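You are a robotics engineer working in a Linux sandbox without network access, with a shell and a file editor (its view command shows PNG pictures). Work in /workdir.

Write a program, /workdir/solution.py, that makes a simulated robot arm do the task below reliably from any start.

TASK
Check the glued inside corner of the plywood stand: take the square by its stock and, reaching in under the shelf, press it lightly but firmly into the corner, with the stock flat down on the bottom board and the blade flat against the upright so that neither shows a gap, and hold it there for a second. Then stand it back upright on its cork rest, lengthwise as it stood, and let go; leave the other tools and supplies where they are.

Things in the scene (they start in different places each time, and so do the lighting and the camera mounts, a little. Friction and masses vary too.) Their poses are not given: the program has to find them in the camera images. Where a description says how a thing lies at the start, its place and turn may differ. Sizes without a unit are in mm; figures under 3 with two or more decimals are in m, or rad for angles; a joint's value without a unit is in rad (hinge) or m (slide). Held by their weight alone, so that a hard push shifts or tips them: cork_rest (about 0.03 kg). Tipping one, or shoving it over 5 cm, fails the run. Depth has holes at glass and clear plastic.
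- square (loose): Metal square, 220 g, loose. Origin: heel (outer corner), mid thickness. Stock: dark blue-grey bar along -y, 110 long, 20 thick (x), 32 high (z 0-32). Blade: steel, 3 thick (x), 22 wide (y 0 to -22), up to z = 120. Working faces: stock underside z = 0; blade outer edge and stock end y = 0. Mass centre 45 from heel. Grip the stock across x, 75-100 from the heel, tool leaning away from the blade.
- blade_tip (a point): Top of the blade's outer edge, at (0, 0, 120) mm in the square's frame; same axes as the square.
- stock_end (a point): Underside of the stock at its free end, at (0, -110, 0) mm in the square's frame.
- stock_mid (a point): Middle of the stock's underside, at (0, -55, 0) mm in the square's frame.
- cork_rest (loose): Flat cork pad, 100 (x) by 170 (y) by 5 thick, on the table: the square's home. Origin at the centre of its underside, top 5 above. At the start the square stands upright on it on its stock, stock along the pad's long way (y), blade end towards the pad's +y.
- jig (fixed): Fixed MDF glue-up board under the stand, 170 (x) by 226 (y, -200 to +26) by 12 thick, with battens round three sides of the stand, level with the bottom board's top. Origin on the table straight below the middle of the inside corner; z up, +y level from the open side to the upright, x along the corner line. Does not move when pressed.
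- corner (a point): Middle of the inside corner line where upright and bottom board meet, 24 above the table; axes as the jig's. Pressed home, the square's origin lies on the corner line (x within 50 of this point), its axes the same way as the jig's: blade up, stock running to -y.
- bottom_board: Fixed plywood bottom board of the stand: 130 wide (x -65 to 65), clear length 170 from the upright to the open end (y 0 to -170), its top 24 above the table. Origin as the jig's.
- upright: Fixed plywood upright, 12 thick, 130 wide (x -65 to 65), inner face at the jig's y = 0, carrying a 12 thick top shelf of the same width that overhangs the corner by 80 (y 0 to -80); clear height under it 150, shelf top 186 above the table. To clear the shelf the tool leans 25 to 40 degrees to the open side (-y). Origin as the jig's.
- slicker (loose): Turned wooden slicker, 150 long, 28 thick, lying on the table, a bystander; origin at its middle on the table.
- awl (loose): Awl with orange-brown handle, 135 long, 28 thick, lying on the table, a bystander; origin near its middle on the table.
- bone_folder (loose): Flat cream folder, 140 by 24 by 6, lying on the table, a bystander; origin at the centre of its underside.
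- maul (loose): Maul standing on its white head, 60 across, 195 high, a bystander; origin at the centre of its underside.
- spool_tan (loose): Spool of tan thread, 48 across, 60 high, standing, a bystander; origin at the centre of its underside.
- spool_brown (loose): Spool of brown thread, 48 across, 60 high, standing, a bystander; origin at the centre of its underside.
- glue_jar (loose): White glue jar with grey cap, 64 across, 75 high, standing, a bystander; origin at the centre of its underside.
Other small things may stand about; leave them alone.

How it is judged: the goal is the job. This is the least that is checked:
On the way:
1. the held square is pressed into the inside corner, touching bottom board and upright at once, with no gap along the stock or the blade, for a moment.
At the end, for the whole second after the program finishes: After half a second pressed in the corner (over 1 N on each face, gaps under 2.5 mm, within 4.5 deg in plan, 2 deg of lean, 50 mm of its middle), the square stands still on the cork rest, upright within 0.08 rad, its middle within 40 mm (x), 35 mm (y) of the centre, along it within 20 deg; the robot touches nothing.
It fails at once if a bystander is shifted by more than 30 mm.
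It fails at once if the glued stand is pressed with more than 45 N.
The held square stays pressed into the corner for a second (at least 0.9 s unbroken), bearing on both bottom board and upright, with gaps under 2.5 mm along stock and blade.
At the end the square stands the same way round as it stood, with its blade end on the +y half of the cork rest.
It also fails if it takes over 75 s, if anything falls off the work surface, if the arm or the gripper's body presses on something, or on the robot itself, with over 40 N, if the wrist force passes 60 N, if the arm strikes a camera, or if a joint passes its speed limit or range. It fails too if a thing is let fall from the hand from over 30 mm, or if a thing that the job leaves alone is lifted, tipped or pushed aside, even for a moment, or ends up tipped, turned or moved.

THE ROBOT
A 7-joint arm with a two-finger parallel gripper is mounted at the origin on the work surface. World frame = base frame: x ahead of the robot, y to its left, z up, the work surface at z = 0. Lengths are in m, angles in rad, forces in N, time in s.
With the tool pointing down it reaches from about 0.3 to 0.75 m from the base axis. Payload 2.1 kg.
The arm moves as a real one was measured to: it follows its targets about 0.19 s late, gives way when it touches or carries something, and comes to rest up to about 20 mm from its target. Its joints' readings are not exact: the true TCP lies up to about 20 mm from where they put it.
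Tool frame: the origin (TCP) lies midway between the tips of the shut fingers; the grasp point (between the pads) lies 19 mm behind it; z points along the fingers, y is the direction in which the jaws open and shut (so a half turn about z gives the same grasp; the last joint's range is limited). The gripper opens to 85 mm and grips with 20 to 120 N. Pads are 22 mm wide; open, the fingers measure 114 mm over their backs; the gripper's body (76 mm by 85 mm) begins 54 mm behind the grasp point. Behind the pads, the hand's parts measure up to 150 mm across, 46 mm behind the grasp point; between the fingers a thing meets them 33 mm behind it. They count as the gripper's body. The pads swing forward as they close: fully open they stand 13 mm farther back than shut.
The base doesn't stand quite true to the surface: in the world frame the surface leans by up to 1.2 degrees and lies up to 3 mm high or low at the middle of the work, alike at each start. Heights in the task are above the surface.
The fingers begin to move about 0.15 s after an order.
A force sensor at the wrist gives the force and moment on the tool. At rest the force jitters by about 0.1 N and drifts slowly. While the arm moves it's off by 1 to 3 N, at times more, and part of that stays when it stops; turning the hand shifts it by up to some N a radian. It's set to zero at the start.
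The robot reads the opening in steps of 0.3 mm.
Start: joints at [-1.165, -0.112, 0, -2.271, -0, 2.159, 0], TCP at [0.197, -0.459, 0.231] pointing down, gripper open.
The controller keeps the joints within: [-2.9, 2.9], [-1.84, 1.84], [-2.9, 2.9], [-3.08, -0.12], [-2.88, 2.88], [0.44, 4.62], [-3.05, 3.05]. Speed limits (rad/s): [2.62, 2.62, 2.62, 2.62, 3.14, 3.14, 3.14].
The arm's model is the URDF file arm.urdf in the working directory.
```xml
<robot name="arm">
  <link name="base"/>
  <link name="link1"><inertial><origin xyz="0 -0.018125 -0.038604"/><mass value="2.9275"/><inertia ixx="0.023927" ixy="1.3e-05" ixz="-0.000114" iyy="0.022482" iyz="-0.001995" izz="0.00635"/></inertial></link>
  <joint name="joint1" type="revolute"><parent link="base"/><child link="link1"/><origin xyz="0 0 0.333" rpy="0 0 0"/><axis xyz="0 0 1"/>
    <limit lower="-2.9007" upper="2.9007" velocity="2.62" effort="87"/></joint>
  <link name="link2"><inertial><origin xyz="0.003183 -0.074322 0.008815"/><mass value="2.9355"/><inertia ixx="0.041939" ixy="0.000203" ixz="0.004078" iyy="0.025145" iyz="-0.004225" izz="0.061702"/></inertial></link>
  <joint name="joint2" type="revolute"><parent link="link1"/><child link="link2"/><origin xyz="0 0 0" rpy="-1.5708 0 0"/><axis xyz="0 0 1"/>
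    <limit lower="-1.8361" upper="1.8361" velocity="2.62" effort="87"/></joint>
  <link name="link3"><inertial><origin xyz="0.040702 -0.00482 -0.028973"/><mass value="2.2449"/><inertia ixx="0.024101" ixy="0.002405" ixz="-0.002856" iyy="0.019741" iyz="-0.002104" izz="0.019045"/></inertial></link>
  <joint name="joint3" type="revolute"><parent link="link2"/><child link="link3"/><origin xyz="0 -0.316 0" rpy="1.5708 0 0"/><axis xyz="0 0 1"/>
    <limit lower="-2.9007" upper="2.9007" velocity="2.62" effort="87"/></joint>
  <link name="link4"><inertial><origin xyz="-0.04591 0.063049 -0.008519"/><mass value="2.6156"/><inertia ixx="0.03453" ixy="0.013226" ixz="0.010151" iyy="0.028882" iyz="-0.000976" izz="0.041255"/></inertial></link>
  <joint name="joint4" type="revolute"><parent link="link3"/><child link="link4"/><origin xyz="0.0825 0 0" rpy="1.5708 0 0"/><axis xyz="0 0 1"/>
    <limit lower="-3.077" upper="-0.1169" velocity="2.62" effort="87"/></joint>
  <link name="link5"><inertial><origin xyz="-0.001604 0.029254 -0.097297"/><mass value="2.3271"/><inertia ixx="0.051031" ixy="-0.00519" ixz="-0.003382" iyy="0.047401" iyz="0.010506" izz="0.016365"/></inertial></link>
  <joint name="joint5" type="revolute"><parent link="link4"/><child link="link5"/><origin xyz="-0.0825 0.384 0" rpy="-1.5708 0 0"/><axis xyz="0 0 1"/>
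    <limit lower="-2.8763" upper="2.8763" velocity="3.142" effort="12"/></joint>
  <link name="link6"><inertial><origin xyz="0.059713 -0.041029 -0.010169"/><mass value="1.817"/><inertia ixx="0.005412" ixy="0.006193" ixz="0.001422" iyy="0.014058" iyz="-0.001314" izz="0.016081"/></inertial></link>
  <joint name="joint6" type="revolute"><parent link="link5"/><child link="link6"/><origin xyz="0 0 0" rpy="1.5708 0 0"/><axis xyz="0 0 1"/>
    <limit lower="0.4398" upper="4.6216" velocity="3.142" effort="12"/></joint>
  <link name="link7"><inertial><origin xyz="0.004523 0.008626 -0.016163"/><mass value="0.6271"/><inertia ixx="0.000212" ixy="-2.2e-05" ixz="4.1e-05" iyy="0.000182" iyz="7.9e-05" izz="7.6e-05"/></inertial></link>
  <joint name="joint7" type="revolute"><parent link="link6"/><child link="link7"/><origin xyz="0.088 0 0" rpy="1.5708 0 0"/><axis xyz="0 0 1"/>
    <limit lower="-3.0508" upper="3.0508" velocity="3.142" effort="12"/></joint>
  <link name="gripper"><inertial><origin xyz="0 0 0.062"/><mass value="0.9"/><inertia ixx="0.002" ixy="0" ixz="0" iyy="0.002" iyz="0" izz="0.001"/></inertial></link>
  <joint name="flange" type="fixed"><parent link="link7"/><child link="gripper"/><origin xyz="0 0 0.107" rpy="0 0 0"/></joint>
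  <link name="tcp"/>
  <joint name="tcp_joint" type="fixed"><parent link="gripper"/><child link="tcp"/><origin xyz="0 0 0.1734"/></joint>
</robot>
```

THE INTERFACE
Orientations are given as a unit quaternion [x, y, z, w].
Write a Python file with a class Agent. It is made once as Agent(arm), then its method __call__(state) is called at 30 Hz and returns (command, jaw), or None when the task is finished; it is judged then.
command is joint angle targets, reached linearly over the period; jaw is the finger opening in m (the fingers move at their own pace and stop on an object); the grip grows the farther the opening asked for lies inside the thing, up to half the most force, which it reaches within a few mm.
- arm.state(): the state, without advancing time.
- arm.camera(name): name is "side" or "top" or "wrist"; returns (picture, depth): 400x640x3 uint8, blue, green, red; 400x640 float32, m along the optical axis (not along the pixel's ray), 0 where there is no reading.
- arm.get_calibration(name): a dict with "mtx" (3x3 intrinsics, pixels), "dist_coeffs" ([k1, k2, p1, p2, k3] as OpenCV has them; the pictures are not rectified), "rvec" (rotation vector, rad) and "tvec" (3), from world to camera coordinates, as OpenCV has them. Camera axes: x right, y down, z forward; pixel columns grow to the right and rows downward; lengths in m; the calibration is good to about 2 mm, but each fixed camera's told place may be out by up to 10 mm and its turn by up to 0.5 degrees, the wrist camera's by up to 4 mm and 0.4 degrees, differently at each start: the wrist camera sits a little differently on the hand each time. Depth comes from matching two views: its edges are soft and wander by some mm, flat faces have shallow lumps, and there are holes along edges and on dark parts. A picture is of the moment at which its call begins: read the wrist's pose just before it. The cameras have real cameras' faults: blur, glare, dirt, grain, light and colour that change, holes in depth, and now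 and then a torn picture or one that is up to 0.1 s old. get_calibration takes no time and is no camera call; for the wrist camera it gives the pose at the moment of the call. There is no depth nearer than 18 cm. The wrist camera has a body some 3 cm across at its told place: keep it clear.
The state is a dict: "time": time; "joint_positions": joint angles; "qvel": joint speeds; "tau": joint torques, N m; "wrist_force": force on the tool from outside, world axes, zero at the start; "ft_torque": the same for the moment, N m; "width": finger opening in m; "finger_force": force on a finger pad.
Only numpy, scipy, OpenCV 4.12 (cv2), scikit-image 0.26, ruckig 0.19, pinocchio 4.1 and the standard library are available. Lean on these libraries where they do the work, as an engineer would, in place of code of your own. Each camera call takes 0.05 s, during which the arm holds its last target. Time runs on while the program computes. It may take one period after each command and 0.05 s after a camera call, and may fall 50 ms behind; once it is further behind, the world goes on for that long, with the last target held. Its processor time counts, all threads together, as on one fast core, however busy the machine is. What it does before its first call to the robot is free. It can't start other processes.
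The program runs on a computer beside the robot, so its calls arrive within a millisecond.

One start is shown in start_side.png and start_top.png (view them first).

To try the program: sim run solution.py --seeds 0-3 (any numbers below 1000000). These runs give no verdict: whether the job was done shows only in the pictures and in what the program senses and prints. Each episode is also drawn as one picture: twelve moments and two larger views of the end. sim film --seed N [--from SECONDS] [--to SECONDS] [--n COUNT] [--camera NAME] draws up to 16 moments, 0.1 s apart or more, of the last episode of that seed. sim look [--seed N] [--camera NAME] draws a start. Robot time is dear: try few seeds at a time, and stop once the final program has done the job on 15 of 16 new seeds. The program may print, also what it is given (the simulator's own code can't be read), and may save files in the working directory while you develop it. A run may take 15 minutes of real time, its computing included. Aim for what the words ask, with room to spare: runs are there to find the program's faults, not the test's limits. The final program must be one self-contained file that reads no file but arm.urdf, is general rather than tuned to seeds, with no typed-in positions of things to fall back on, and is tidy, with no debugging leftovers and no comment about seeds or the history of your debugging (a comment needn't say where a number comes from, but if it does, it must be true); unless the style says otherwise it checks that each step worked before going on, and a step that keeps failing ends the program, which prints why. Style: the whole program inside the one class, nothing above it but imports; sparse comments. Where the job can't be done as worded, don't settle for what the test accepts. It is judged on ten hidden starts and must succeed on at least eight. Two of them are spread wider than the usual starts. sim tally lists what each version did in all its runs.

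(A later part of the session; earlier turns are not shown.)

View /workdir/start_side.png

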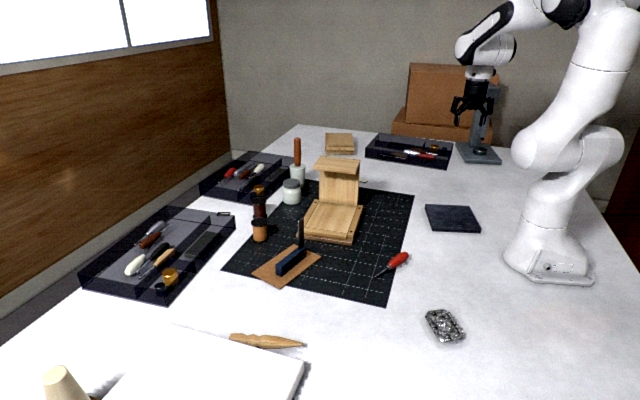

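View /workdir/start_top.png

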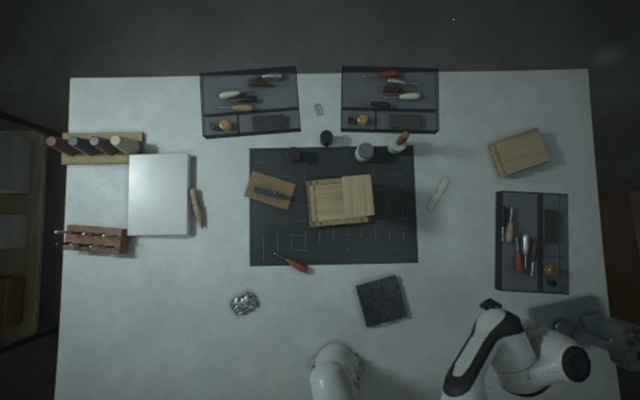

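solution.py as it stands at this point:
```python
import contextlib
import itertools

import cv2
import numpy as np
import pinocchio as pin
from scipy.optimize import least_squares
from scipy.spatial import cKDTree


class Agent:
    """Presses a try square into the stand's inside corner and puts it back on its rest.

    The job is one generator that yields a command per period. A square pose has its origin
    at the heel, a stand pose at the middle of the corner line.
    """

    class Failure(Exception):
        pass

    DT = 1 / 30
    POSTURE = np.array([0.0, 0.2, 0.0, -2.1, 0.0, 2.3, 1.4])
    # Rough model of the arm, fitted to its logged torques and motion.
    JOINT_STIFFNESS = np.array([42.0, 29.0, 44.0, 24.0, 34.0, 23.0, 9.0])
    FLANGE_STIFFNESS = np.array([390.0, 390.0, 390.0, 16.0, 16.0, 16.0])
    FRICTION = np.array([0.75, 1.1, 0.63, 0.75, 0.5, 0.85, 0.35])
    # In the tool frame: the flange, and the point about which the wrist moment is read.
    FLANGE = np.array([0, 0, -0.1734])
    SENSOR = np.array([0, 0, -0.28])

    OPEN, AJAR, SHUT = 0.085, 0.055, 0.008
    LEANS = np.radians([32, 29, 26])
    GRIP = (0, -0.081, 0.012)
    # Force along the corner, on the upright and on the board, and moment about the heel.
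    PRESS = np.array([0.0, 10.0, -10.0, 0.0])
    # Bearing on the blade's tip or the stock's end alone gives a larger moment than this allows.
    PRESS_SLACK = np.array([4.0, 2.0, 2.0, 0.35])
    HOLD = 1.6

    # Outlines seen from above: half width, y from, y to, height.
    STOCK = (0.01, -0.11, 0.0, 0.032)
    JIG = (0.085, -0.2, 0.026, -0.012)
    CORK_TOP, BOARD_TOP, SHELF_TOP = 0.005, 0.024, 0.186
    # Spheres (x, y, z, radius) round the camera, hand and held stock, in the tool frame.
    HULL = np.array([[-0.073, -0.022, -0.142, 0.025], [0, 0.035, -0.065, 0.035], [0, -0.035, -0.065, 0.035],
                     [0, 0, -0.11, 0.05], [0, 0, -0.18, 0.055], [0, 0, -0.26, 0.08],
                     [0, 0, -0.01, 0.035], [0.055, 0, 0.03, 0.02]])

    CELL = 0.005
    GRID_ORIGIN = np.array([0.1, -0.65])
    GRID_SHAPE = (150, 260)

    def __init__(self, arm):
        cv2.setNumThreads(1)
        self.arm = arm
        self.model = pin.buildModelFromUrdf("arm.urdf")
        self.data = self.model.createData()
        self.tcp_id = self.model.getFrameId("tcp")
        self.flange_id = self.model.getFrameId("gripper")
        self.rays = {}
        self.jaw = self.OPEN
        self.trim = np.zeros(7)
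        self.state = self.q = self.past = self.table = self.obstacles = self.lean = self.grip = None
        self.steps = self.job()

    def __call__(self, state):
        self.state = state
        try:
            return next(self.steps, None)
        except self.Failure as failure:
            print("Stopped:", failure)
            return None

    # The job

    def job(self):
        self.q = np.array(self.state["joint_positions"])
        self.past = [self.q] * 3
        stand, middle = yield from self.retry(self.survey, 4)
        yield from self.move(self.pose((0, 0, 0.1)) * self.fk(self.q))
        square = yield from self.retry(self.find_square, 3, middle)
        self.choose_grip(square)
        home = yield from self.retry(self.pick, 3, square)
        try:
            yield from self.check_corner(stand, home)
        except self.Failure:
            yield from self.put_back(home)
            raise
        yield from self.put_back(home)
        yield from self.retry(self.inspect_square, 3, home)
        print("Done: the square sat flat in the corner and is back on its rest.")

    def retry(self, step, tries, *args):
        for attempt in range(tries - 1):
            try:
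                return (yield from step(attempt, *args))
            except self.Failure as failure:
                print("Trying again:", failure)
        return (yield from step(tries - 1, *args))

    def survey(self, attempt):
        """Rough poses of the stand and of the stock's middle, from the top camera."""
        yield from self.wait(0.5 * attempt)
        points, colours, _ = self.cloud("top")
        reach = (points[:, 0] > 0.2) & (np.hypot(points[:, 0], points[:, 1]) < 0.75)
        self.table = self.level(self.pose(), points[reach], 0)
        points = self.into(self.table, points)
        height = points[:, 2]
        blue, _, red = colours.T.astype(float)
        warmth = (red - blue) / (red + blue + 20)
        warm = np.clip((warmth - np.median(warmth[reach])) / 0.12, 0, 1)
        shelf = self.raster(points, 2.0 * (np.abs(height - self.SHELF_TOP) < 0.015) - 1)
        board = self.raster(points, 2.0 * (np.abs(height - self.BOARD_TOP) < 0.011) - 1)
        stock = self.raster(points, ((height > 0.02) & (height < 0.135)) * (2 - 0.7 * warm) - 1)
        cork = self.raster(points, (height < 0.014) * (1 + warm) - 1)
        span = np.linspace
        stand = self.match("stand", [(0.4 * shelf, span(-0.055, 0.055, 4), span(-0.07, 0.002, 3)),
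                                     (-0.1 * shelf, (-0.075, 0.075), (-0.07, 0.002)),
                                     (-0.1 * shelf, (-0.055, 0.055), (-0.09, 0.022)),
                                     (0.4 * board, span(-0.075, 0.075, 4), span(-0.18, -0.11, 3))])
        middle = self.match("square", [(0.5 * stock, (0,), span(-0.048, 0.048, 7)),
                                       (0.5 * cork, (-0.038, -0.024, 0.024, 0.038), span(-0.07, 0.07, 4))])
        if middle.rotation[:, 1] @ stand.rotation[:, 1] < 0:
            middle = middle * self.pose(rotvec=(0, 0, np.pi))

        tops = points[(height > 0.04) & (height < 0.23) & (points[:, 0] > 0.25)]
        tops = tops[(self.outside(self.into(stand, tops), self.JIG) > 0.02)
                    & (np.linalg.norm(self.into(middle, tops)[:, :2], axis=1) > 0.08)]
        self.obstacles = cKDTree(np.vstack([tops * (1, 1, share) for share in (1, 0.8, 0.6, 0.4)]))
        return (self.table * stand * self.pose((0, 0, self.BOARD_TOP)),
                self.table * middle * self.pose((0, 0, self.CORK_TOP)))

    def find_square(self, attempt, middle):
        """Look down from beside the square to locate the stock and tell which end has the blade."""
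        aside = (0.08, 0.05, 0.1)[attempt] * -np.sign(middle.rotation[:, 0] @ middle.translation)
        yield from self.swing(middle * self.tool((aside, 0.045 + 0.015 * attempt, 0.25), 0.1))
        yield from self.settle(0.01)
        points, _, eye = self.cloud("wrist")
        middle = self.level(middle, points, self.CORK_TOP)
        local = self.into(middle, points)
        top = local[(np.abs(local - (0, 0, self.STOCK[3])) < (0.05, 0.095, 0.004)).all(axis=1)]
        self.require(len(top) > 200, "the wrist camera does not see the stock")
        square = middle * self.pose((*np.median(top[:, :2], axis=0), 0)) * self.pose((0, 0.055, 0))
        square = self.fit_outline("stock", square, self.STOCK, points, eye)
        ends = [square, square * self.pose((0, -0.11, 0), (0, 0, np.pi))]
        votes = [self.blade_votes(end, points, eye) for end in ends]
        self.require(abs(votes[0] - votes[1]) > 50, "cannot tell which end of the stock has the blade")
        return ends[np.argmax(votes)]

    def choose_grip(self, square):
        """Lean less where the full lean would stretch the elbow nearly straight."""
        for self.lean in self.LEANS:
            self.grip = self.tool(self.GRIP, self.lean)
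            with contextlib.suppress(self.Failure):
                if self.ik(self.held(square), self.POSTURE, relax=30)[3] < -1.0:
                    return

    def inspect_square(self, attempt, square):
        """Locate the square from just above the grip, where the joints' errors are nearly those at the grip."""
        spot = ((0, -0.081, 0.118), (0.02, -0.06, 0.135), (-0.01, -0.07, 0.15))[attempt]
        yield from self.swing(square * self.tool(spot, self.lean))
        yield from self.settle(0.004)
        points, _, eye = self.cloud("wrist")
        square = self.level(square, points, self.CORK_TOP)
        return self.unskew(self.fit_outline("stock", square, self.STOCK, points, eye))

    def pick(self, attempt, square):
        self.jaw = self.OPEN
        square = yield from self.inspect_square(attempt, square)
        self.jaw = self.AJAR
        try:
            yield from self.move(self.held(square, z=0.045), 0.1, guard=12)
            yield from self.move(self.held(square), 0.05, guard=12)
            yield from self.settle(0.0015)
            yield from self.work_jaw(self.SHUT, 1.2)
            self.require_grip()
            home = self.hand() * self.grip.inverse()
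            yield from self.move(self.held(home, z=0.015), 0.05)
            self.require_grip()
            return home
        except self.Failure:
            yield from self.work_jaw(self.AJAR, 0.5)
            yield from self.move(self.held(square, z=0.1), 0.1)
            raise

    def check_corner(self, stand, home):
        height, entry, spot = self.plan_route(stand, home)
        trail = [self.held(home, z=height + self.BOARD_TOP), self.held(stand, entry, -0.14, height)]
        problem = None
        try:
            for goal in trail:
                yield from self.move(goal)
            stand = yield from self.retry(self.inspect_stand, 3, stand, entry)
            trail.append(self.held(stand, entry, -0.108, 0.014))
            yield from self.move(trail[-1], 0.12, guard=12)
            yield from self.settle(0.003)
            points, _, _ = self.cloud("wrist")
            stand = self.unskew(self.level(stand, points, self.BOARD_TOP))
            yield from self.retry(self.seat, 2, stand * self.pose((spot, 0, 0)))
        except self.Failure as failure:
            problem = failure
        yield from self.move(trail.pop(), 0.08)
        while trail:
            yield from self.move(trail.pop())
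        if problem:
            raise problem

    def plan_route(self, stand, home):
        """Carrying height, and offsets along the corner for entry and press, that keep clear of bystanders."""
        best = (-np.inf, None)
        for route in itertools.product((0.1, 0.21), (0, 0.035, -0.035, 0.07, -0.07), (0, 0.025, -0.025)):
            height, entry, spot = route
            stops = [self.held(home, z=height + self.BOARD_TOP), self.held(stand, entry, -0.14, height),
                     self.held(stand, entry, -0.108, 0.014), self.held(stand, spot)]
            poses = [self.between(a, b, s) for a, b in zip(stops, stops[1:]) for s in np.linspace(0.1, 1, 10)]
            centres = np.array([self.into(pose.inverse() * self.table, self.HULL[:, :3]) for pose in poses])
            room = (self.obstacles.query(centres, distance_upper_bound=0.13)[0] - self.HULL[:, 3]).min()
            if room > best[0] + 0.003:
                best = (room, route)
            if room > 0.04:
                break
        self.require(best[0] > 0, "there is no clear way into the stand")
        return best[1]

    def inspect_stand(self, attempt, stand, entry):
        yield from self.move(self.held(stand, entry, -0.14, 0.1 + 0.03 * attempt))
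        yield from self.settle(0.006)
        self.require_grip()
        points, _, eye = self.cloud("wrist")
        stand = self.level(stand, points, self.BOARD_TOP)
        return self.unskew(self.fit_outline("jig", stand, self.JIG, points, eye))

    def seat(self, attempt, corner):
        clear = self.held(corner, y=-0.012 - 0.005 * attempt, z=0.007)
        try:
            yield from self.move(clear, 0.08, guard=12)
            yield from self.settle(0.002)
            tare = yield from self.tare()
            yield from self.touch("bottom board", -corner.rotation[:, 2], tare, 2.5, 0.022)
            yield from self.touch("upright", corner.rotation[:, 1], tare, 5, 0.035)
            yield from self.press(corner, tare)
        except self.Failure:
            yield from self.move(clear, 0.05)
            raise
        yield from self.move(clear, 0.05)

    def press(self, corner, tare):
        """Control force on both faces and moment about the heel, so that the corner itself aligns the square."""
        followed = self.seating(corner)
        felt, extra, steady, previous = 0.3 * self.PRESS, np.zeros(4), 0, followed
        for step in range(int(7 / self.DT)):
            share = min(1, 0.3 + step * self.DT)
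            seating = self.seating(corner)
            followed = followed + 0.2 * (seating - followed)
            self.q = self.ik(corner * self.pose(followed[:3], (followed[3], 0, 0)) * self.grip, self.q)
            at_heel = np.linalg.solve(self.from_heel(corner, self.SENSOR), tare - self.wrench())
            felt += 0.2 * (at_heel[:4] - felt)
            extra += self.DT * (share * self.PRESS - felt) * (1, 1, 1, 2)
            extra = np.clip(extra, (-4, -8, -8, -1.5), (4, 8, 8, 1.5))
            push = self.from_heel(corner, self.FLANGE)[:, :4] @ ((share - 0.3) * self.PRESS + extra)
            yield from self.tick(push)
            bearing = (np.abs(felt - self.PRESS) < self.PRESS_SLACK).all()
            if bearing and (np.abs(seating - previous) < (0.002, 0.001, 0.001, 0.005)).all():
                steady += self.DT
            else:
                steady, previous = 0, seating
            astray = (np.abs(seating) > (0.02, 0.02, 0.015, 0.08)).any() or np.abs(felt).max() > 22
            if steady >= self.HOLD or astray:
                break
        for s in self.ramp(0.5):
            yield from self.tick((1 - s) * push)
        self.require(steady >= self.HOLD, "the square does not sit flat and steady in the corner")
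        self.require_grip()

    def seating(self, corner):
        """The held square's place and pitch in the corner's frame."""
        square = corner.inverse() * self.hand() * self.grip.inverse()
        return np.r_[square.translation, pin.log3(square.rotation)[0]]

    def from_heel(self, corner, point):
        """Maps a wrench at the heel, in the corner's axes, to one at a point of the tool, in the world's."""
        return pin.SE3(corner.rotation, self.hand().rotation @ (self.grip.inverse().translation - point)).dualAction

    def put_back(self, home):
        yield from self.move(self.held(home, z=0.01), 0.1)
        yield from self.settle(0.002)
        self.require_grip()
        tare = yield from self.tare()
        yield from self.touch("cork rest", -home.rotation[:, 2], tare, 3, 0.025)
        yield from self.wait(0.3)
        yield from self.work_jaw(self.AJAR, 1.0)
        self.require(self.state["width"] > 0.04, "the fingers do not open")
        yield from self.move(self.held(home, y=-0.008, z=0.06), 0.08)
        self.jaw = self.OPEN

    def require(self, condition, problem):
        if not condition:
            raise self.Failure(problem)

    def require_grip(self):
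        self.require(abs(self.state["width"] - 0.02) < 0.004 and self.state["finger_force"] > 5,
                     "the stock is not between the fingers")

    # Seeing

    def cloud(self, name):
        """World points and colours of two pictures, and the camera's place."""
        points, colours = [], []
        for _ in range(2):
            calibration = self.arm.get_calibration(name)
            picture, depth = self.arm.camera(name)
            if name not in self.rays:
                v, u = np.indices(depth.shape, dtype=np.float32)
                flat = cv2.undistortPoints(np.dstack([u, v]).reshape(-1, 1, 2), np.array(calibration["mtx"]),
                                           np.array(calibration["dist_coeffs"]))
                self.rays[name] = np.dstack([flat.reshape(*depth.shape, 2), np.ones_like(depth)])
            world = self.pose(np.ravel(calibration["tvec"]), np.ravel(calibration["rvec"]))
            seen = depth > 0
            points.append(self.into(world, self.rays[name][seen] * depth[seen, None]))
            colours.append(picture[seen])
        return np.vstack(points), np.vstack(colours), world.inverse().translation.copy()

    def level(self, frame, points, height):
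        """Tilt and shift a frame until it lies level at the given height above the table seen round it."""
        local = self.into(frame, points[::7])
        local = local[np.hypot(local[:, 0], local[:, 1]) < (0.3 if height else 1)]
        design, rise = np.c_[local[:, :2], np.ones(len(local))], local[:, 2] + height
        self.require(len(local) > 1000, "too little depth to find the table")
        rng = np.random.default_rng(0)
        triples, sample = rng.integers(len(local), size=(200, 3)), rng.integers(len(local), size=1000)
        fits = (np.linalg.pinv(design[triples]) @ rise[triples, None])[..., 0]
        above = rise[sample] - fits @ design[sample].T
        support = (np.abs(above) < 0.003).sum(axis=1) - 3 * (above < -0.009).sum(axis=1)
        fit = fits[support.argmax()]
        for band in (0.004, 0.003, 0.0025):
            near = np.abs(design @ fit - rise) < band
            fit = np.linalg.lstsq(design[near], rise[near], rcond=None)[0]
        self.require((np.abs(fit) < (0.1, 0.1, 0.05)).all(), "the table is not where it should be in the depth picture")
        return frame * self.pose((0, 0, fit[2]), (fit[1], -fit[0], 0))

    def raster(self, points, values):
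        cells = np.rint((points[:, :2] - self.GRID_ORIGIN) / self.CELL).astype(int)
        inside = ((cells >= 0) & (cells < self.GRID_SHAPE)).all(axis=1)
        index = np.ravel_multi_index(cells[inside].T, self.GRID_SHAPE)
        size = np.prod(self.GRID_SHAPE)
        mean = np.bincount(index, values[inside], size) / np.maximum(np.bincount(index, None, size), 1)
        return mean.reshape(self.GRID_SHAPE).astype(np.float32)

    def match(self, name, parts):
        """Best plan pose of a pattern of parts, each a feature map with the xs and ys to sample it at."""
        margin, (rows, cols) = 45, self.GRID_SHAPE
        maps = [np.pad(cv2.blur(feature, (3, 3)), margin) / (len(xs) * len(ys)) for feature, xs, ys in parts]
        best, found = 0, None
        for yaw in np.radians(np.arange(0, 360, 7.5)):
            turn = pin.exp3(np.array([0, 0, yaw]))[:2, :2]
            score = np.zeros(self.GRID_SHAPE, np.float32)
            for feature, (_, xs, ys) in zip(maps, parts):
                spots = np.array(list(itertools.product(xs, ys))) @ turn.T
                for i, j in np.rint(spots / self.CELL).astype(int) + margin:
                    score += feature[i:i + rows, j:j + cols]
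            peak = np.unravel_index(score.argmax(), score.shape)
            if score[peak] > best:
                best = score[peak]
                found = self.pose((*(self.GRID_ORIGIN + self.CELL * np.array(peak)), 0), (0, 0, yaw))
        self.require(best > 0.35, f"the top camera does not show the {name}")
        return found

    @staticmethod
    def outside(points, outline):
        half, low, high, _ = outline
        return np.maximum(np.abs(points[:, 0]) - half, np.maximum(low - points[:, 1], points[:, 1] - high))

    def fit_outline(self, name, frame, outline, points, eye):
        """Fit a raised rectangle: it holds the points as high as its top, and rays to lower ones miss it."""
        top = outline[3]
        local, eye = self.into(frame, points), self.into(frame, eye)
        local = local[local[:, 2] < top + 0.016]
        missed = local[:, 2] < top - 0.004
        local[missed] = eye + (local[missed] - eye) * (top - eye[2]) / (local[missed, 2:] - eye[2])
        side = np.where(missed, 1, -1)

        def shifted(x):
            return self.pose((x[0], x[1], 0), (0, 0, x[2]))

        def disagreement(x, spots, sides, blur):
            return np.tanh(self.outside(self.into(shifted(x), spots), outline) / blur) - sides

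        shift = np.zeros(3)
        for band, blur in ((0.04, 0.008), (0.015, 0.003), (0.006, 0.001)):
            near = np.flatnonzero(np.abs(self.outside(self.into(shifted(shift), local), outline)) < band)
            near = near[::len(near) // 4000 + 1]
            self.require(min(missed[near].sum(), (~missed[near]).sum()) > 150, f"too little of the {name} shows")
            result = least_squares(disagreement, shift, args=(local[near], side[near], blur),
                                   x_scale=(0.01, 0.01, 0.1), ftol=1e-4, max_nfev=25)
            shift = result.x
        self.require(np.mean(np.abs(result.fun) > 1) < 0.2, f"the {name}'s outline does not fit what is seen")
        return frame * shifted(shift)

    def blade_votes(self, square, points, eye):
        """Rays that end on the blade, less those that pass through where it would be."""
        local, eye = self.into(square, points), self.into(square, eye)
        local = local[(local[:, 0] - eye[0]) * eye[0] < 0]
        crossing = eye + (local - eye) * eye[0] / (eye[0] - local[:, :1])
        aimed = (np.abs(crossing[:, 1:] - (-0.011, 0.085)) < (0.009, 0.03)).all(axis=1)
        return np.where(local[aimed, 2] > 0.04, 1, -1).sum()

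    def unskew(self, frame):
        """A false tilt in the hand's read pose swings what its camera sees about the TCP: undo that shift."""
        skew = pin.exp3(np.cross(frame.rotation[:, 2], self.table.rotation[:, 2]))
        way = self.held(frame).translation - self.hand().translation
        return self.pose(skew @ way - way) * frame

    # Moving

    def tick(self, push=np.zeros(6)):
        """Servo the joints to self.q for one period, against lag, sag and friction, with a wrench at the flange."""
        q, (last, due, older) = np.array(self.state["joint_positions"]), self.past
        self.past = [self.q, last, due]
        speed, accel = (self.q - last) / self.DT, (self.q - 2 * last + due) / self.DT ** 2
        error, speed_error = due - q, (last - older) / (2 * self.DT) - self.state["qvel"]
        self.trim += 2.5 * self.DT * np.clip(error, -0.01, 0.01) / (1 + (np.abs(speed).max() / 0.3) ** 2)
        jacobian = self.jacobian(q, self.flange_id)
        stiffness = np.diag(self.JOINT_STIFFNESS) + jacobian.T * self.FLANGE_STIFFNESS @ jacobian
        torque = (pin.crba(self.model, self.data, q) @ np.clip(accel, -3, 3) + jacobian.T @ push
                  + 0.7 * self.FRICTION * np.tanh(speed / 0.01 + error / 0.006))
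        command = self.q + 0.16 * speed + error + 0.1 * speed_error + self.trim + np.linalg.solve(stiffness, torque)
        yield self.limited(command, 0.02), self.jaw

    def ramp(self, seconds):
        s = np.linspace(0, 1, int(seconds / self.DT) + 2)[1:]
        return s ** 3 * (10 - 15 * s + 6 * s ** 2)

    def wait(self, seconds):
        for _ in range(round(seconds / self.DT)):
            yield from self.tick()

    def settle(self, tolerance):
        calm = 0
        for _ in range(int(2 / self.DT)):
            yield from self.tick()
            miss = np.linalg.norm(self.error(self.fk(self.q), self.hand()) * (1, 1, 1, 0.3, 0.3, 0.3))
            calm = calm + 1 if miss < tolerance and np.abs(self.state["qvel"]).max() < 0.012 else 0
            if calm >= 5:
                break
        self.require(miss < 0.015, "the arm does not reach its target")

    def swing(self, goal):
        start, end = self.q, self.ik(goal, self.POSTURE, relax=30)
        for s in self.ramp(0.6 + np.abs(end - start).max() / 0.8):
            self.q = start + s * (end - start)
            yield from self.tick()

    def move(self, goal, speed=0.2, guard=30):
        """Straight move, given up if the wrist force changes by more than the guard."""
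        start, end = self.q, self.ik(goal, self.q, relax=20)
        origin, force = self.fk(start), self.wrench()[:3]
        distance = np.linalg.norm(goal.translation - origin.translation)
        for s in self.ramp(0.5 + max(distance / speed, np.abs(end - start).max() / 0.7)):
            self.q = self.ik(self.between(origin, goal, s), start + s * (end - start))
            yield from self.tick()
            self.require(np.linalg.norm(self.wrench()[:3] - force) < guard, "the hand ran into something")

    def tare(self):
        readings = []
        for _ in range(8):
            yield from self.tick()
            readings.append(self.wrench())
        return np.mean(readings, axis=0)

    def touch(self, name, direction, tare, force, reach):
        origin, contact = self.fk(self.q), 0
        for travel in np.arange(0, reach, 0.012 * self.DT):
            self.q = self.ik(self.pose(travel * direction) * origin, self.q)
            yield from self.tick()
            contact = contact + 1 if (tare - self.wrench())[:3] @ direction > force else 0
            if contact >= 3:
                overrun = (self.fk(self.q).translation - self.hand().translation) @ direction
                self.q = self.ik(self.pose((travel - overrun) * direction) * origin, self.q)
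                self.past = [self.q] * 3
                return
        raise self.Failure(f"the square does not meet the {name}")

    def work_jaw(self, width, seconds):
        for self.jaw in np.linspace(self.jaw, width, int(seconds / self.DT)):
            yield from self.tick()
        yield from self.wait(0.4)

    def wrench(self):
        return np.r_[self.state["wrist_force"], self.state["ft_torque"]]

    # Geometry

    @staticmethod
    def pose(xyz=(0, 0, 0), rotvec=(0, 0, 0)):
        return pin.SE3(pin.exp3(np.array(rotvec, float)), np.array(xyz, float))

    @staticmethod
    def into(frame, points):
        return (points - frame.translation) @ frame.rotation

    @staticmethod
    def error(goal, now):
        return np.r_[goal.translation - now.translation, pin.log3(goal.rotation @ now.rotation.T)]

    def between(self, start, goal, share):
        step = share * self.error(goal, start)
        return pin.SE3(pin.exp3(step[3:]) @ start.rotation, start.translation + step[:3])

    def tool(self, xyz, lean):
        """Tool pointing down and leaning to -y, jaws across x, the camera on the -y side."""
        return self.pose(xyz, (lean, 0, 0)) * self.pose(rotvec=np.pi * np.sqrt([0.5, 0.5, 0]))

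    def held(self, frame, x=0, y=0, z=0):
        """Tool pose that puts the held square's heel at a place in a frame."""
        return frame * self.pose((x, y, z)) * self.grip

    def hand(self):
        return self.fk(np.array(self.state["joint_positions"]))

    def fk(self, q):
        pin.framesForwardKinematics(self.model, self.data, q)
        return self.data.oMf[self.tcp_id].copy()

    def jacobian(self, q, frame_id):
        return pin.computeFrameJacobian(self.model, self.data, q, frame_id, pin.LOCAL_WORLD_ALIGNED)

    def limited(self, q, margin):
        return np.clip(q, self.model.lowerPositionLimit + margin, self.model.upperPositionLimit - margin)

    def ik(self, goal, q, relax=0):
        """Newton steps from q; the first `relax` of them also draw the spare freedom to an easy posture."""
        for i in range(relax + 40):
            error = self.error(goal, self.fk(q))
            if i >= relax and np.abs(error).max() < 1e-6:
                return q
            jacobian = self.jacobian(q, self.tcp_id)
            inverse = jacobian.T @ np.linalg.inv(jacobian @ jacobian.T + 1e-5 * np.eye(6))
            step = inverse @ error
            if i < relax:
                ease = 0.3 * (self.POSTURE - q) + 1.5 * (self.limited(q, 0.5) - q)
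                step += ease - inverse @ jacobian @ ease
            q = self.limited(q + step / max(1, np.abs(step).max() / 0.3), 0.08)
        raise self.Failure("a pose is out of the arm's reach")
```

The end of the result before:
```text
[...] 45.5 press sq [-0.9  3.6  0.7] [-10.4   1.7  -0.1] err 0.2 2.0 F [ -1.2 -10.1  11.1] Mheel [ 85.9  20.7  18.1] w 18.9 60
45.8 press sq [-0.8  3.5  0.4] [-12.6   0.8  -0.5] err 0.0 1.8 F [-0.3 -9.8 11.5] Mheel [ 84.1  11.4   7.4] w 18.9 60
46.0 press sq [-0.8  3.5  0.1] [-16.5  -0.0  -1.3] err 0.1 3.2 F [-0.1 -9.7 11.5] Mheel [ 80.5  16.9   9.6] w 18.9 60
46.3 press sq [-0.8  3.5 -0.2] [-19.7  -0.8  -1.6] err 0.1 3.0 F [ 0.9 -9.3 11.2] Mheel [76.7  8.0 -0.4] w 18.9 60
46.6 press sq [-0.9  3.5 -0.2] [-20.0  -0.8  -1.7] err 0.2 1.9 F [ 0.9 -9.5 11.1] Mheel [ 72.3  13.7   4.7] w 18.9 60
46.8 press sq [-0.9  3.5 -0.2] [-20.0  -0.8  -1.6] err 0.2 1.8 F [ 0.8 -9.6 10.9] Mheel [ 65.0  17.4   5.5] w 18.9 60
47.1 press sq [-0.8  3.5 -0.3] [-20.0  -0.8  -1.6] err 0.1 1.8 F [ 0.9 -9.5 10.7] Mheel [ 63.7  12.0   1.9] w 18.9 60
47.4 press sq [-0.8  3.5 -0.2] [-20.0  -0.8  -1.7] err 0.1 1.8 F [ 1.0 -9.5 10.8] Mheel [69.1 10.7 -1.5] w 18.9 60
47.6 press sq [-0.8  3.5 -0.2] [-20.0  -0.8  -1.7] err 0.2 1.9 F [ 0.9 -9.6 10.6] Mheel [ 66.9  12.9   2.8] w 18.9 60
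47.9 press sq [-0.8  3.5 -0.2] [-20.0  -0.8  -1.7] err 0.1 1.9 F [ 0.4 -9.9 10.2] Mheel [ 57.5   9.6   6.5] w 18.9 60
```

```bash
cd /workdir; python3 - <<'E'
s=open('solution.py').read()
def rep(a,b):
    global s
    assert a in s,a
    s=s.replace(a,b)
rep("[0.0, 10.0, -10.0, 0.0]","[0.0, 10.0, -10.0, 0.2]")
rep("""    # Bearing on the blade's tip or the stock's end alone gives a larger moment than this allows.
    PRESS_SLACK = np.array([4.0, 2.0, 2.0, 0.35])
""","""    # A square that bears on the blade's tip or the stock's end alone has a moment outside these limits.
    PRESS_LOW = np.array([-4.0, 8.0, -12.0, -0.4])
    PRESS_HIGH = np.array([4.0, 12.0, -8.0, 0.55])
""")
rep("(np.abs(felt - self.PRESS) < self.PRESS_SLACK).all()","((felt > self.PRESS_LOW) & (felt < self.PRESS_HIGH)).all()")
rep("(-4, -8, -8, -1.5), (4, 8, 8, 1.5)","(-4, -8, -8, -2.5), (4, 8, 8, 2.5)")
rep("""in the corner")
        self.require_grip()
""","""in the corner")
        self.require_grip()
        # The square is now level, so any pitch left is how far it has turned between the pads.
        self.grip = pin.SE3(pin.exp3(np.array([seating[3], 0, 0])) @ self.grip.rotation, self.grip.translation)
""")
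rep("OPEN, AJAR, SHUT = 0.085, 0.055, 0.008","OPEN, SHUT = 0.052, 0.008")
rep("""        self.jaw = self.OPEN
        square = yield from self.inspect_square(attempt, square)
        self.jaw = self.AJAR
""","""        square = yield from self.inspect_square(attempt, square)
""")
rep("""y=-0.008, z=0.06), 0.08)
        self.jaw = self.OPEN
""","""z=0.06), 0.08)
""")
rep("AJAR","OPEN")
i=s.index("        trail = [self");j=s.index("    def plan_route")
s=s[:i]+'''        trail, problem = [], None
        try:
            for stop in (self.held(home, z=height + self.BOARD_TOP), self.held(stand, entry, -0.14, height)):
                yield from self.move(stop, guard=15)
                trail.append((stop, 0.2))
            stand = yield from self.retry(self.inspect_stand, 3, stand, entry)
            stop = self.held(stand, entry, -0.108, 0.014)
            yield from self.move(stop, 0.12, guard=12)
            trail.append((stop, 0.08))
            yield from self.retry(self.seat, 2, stand * self.pose((spot, 0, 0)))
        except self.Failure as failure:
            problem = failure
        for stop, speed in reversed(trail):
            yield from self.move(stop, speed)
        if problem:
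            raise problem

'''+s[j:]
rep("""                     self.held(stand, entry, -0.108, 0.014), self.held(stand, spot)]""","""                     self.held(stand, entry, -0.14, 0.1), self.held(stand, entry, -0.108, 0.014),
                     self.held(stand, spot)]""")
open('solution.py','w').write(s)
E
cat > t7.py <<'E'
import pickle,glob,os,numpy as np,pinocchio as pin,cv2
src=open('solution.py').read().replace("        self.require(best > 0.35","        self.best=best\n        self.require(best > -1")
exec(src)
np.set_printoptions(precision=1,suppress=True,linewidth=200)
class Arm:
    def __init__(s,c,fr): s.c=c;s.fr=iter(fr)
    def get_calibration(s,n): return s.c
    def camera(s,n): return next(s.fr)
class B(Agent):
    def match(s,n,parts):
        r=super().match(n,parts);b=s.best;i,j=((r.translation[:2]-s.GRID_ORIGIN)/s.CELL).astype(int);m=np.ones(s.GRID_SHAPE,'f4');k=22 if n=='square' else 42;m[max(0,i-k):i+k,j-k:j+k]=0
        r2=super().match(n,[(p[0]*m,)+p[1:] for p in parts]);print(n,'%.2f next %.2f'%(b,s.best),r2.translation[:2]*1e3,end='   ');return r
for f in sorted(glob.glob('data/g_*'),key=os.path.getmtime):
    list(B(Arm(*pickle.load(open(f,'rb'))['top'])).survey(0));print()
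for f in glob.glob('data/r_*'):
    log,shots,notes=pickle.load(open(f,'rb'))
    if 'pressed' not in notes: continue
    a=Agent(None);T=pin.SE3(notes[[k for k in notes if isinstance(k,int)][2]][0])
    for k in (9,notes['pressed']):
        n,s,c,fr=shots[k];a.arm=Arm(c,[fr,fr]);p,_,_=a.cloud('wrist');print(pin.log6(T.inverse()*a.level(T,p,.024)).vector*1e3,end=' ')
    print('min z in swing',min(a.fk(l['joint_positions']).translation[2] for l in log if 2<l['time']<shots[2][1]['time']))
E
OMP_NUM_THREADS=1 OPENBLAS_NUM_THREADS=1 python3 t7.py; cat solution.py wrap.py > dev.py; sim run dev.py --seeds 20-23
```

```text
stand 0.73 next 0.22 [ 400. -150.]   square 0.73 next 0.34 [765. 595.]   
stand 0.83 next 0.25 [ 370. -235.]   square 0.74 next 0.36 [525. 640.]   
stand 0.73 next 0.19 [635. 445.]   square 0.87 next 0.37 [755. 580.]   
stand 0.77 next 0.19 [570. 455.]   square 0.76 next 0.40 [530. 550.]   
stand 0.71 next 0.21 [650. 445.]   square 0.80 next 0.36 [490. 595.]   
stand 0.79 next 0.19 [545. 455.]   square 0.84 next 0.35 [495. 590.]   
stand 0.74 next 0.21 [615. 455.]   square 0.84 next 0.38 [480. 585.]   
stand 0.70 next 0.21 [555. 455.]   square 0.85 next 0.38 [485. 580.]   
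stand 0.76 next 0.20 [620. 430.]   square 0.83 next 0.37 [490. 590.]   
stand 0.69 next 0.19 [665. 455.]   square 0.84 next 0.35 [500. 595.]   
stand 0.73 next 0.21 [640. 450.]   square 0.86 next 0.36 [490. 590.]   
stand 0.68 next 0.24 [330. -45.]   square 0.69 next 0.35 [470. 595.]   
[-0.   0.  -1.8 -2.4 -5.8  0. ] [-0.  -0.  -2.1  8.  -9.6  0. ] min z in swing 0.24873218052106322
[-0.   0.  -1.3 -1.5 -4.8 -0. ] [-0.   0.  -1.6 -1.3 -9.1 -0. ] min z in swing 0.25962906299774946
[-0.  -0.  -0.3  1.5 -4.1 -0. ] [-0.  -0.  -1.5  1.5 -8.8 -0. ] min z in swing 0.24400976226611287
[-0.   0.  -1.2 -3.5 -5.5  0. ] [ -0.    0.   -1.9  -3.4 -11.1  -0. ] min z in swing 0.2576570432157589
[-0.  -0.  -1.   0.5 -4.4  0. ] [-0.  -0.  -1.6  9.4 -7.8  0. ] min z in swing 0.2521949029259038
seed 20: ran (38.53 s, 0.79 s of it while the program computed)
  peaks (forces smoothed over 0.04 s; joint_speed as a share of its limit): {'wrist_N': 13.03, 'joint_speed': 0.36}
  printed:
    4.4 stock [624.2 127.1  17.1] yaw 200.5 n [-38.2   7.6] moved [  2.8 -10.6   0.2   1.3  -0.3 -34.4]
    votes 670 votes -896 6.4 stock [621.4 140.9  16.7] yaw 200.4 n [-29.6  -9.3] moved [-2.8 13.7  0.   0.   0.  -1.5]
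    11.7 route (0.1, 0, 0) width 0.01887 58.686779737472534
    15.2 jig [ 526.  -220.9   28.6] yaw 178.4 n [-27.5  -7.5] moved [ 16.2  14.3   0.6   0.8   0.2 -27.3]
    19.8 touch bottom board 8.1
    21.3 touch upright 13.9
    23.8 seated [-0.3  1.8 -1.  -2.4]
    32.9 touch cork rest 9.9
    37.0 stock [621.5 140.9  16.8] yaw 200.3 n [-30.6  -9.1] moved [ 2.3  0.2  0.1  0.1  0.  -3.2]
    Done: the square sat flat in the corner and is back on its rest.
    /workdir/data/r_8480.pkl
seed 21: ran (40.73 s, 0.72 s of it while the program computed)
  peaks (forces smoothed over 0.04 s; joint_speed as a share of its limit): {'wrist_N': 14.07, 'joint_speed': 0.39}
  printed:
    5.8 stock [605.7 254.8  18.8] yaw 165.1 n [-48.5  -4.9] moved [ -1.4 -10.   -0.1  -0.2  -0.    3.2]
    votes 538 votes -716 7.9 stock [603.2 256.9  16.5] yaw 165.7 n [-47.5  -3.3] moved [-2.6  2.1 -0.1 -0.4 -0.   9.1]
    13.2 route (0.1, 0, 0) width 0.01887 59.48640167713165
    17.0 jig [ 613.3 -180.6   31.6] yaw 164.7 n [-37.9   1.5] moved [ 13.6 -10.    0.5   0.2  -0.   -4.3]
    21.5 touch bottom board 5.8
    23.1 touch upright 13.4
    25.6 seated [-0.4  1.6  0.2 -1.8]
    35.1 touch cork rest 10.4
    39.2 stock [603.2 257.7  16.6] yaw 165.3 n [-47.3  -4.1] moved [ 4.  -1.4  0.2  0.3  0.  -7.2]
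    Done: the square sat flat in the corner and is back on its rest.
    /workdir/data/r_35773.pkl
seed 22: ran (39.78 s, 0.88 s of it while the program computed)
  peaks (forces smoothed over 0.04 s; joint_speed as a share of its limit): {'wrist_N': 13.18, 'joint_speed': 0.38}
  printed:
    5.1 stock [606.5 254.9  15.5] yaw 190.5 n [-43.4  -6.6] moved [ 5.  -7.6  0.2 -2.3 -0.4 53.4]
    votes 617 votes -814 7.1 stock [604.1 259.9  16.2] yaw 190.5 n [-36.1 -12.7] moved [-2.5  5.  -0.   0.   0.  -0. ]
    12.5 route (0.1, 0, 0) width 0.01887 59.167410135269165
    16.3 jig [ 613.3 -196.8   28.3] yaw 182.9 n [-29.8 -10.3] moved [23.5 -1.4  0.7 -1.5 -0.5 51. ]
    20.7 touch bottom board 6.8
    22.2 touch upright 13.0
    24.6 seated [ 0.4  0.5 -0.  -1.9]
    34.1 touch cork rest 10.2
    38.2 stock [603.9 260.7  16.2] yaw 190.1 n [-36.5 -13.1] moved [ 2.8  0.3  0.1  0.3  0.1 -9.5]
    Done: the square sat flat in the corner and is back on its rest.
    /workdir/data/r_51725.pkl
seed 23: ran (40.95 s, 1.08 s of it while the program computed)
  peaks (forces smoothed over 0.04 s; joint_speed as a share of its limit): {'wrist_N': 14.36, 'joint_speed': 0.39}
  printed:
    5.6 stock [513.5 214.   18.3] yaw 165.9 n [-45.6  -3.4] moved [ -0.7 -10.5  -0.1  -0.7  -0.1  16.4]
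    votes 725 votes -987 7.9 stock [513.1 219.   15.7] yaw 166.2 n [-43.4  -7.6] moved [-0.5  4.9  0.  -0.2 -0.   4.9]
    13.3 route (0.1, 0, 0) width 0.018615 58.91989052295685
    16.6 jig [581.9 -94.4  34. ] yaw 165.5 n [-39.   -0.3] moved [22.2  1.2  0.9 -0.3 -0.   8.6]
    21.0 touch bottom board 7.1
    22.6 touch upright 13.2
    26.4 seated [-0.6  1.6 -0.9 -3.9]
    35.3 touch cork rest 10.4
    39.4 stock [513.6 219.6  15.8] yaw 165.9 n [-43.5  -8.2] moved [ 4.2 -0.2  0.2  0.2  0.  -5.7]
    Done: the square sat flat in the corner and is back on its rest.
    /workdir/data/r_19106.pkl
seed 20 drawn, picture: /workdir/pics/film_24_20.png
seed 21 drawn, picture: /workdir/pics/film_24_21.png
seed 22 drawn, picture: /workdir/pics/film_24_22.png
seed 23 drawn, picture: /workdir/pics/film_24_23.png
4 run
```

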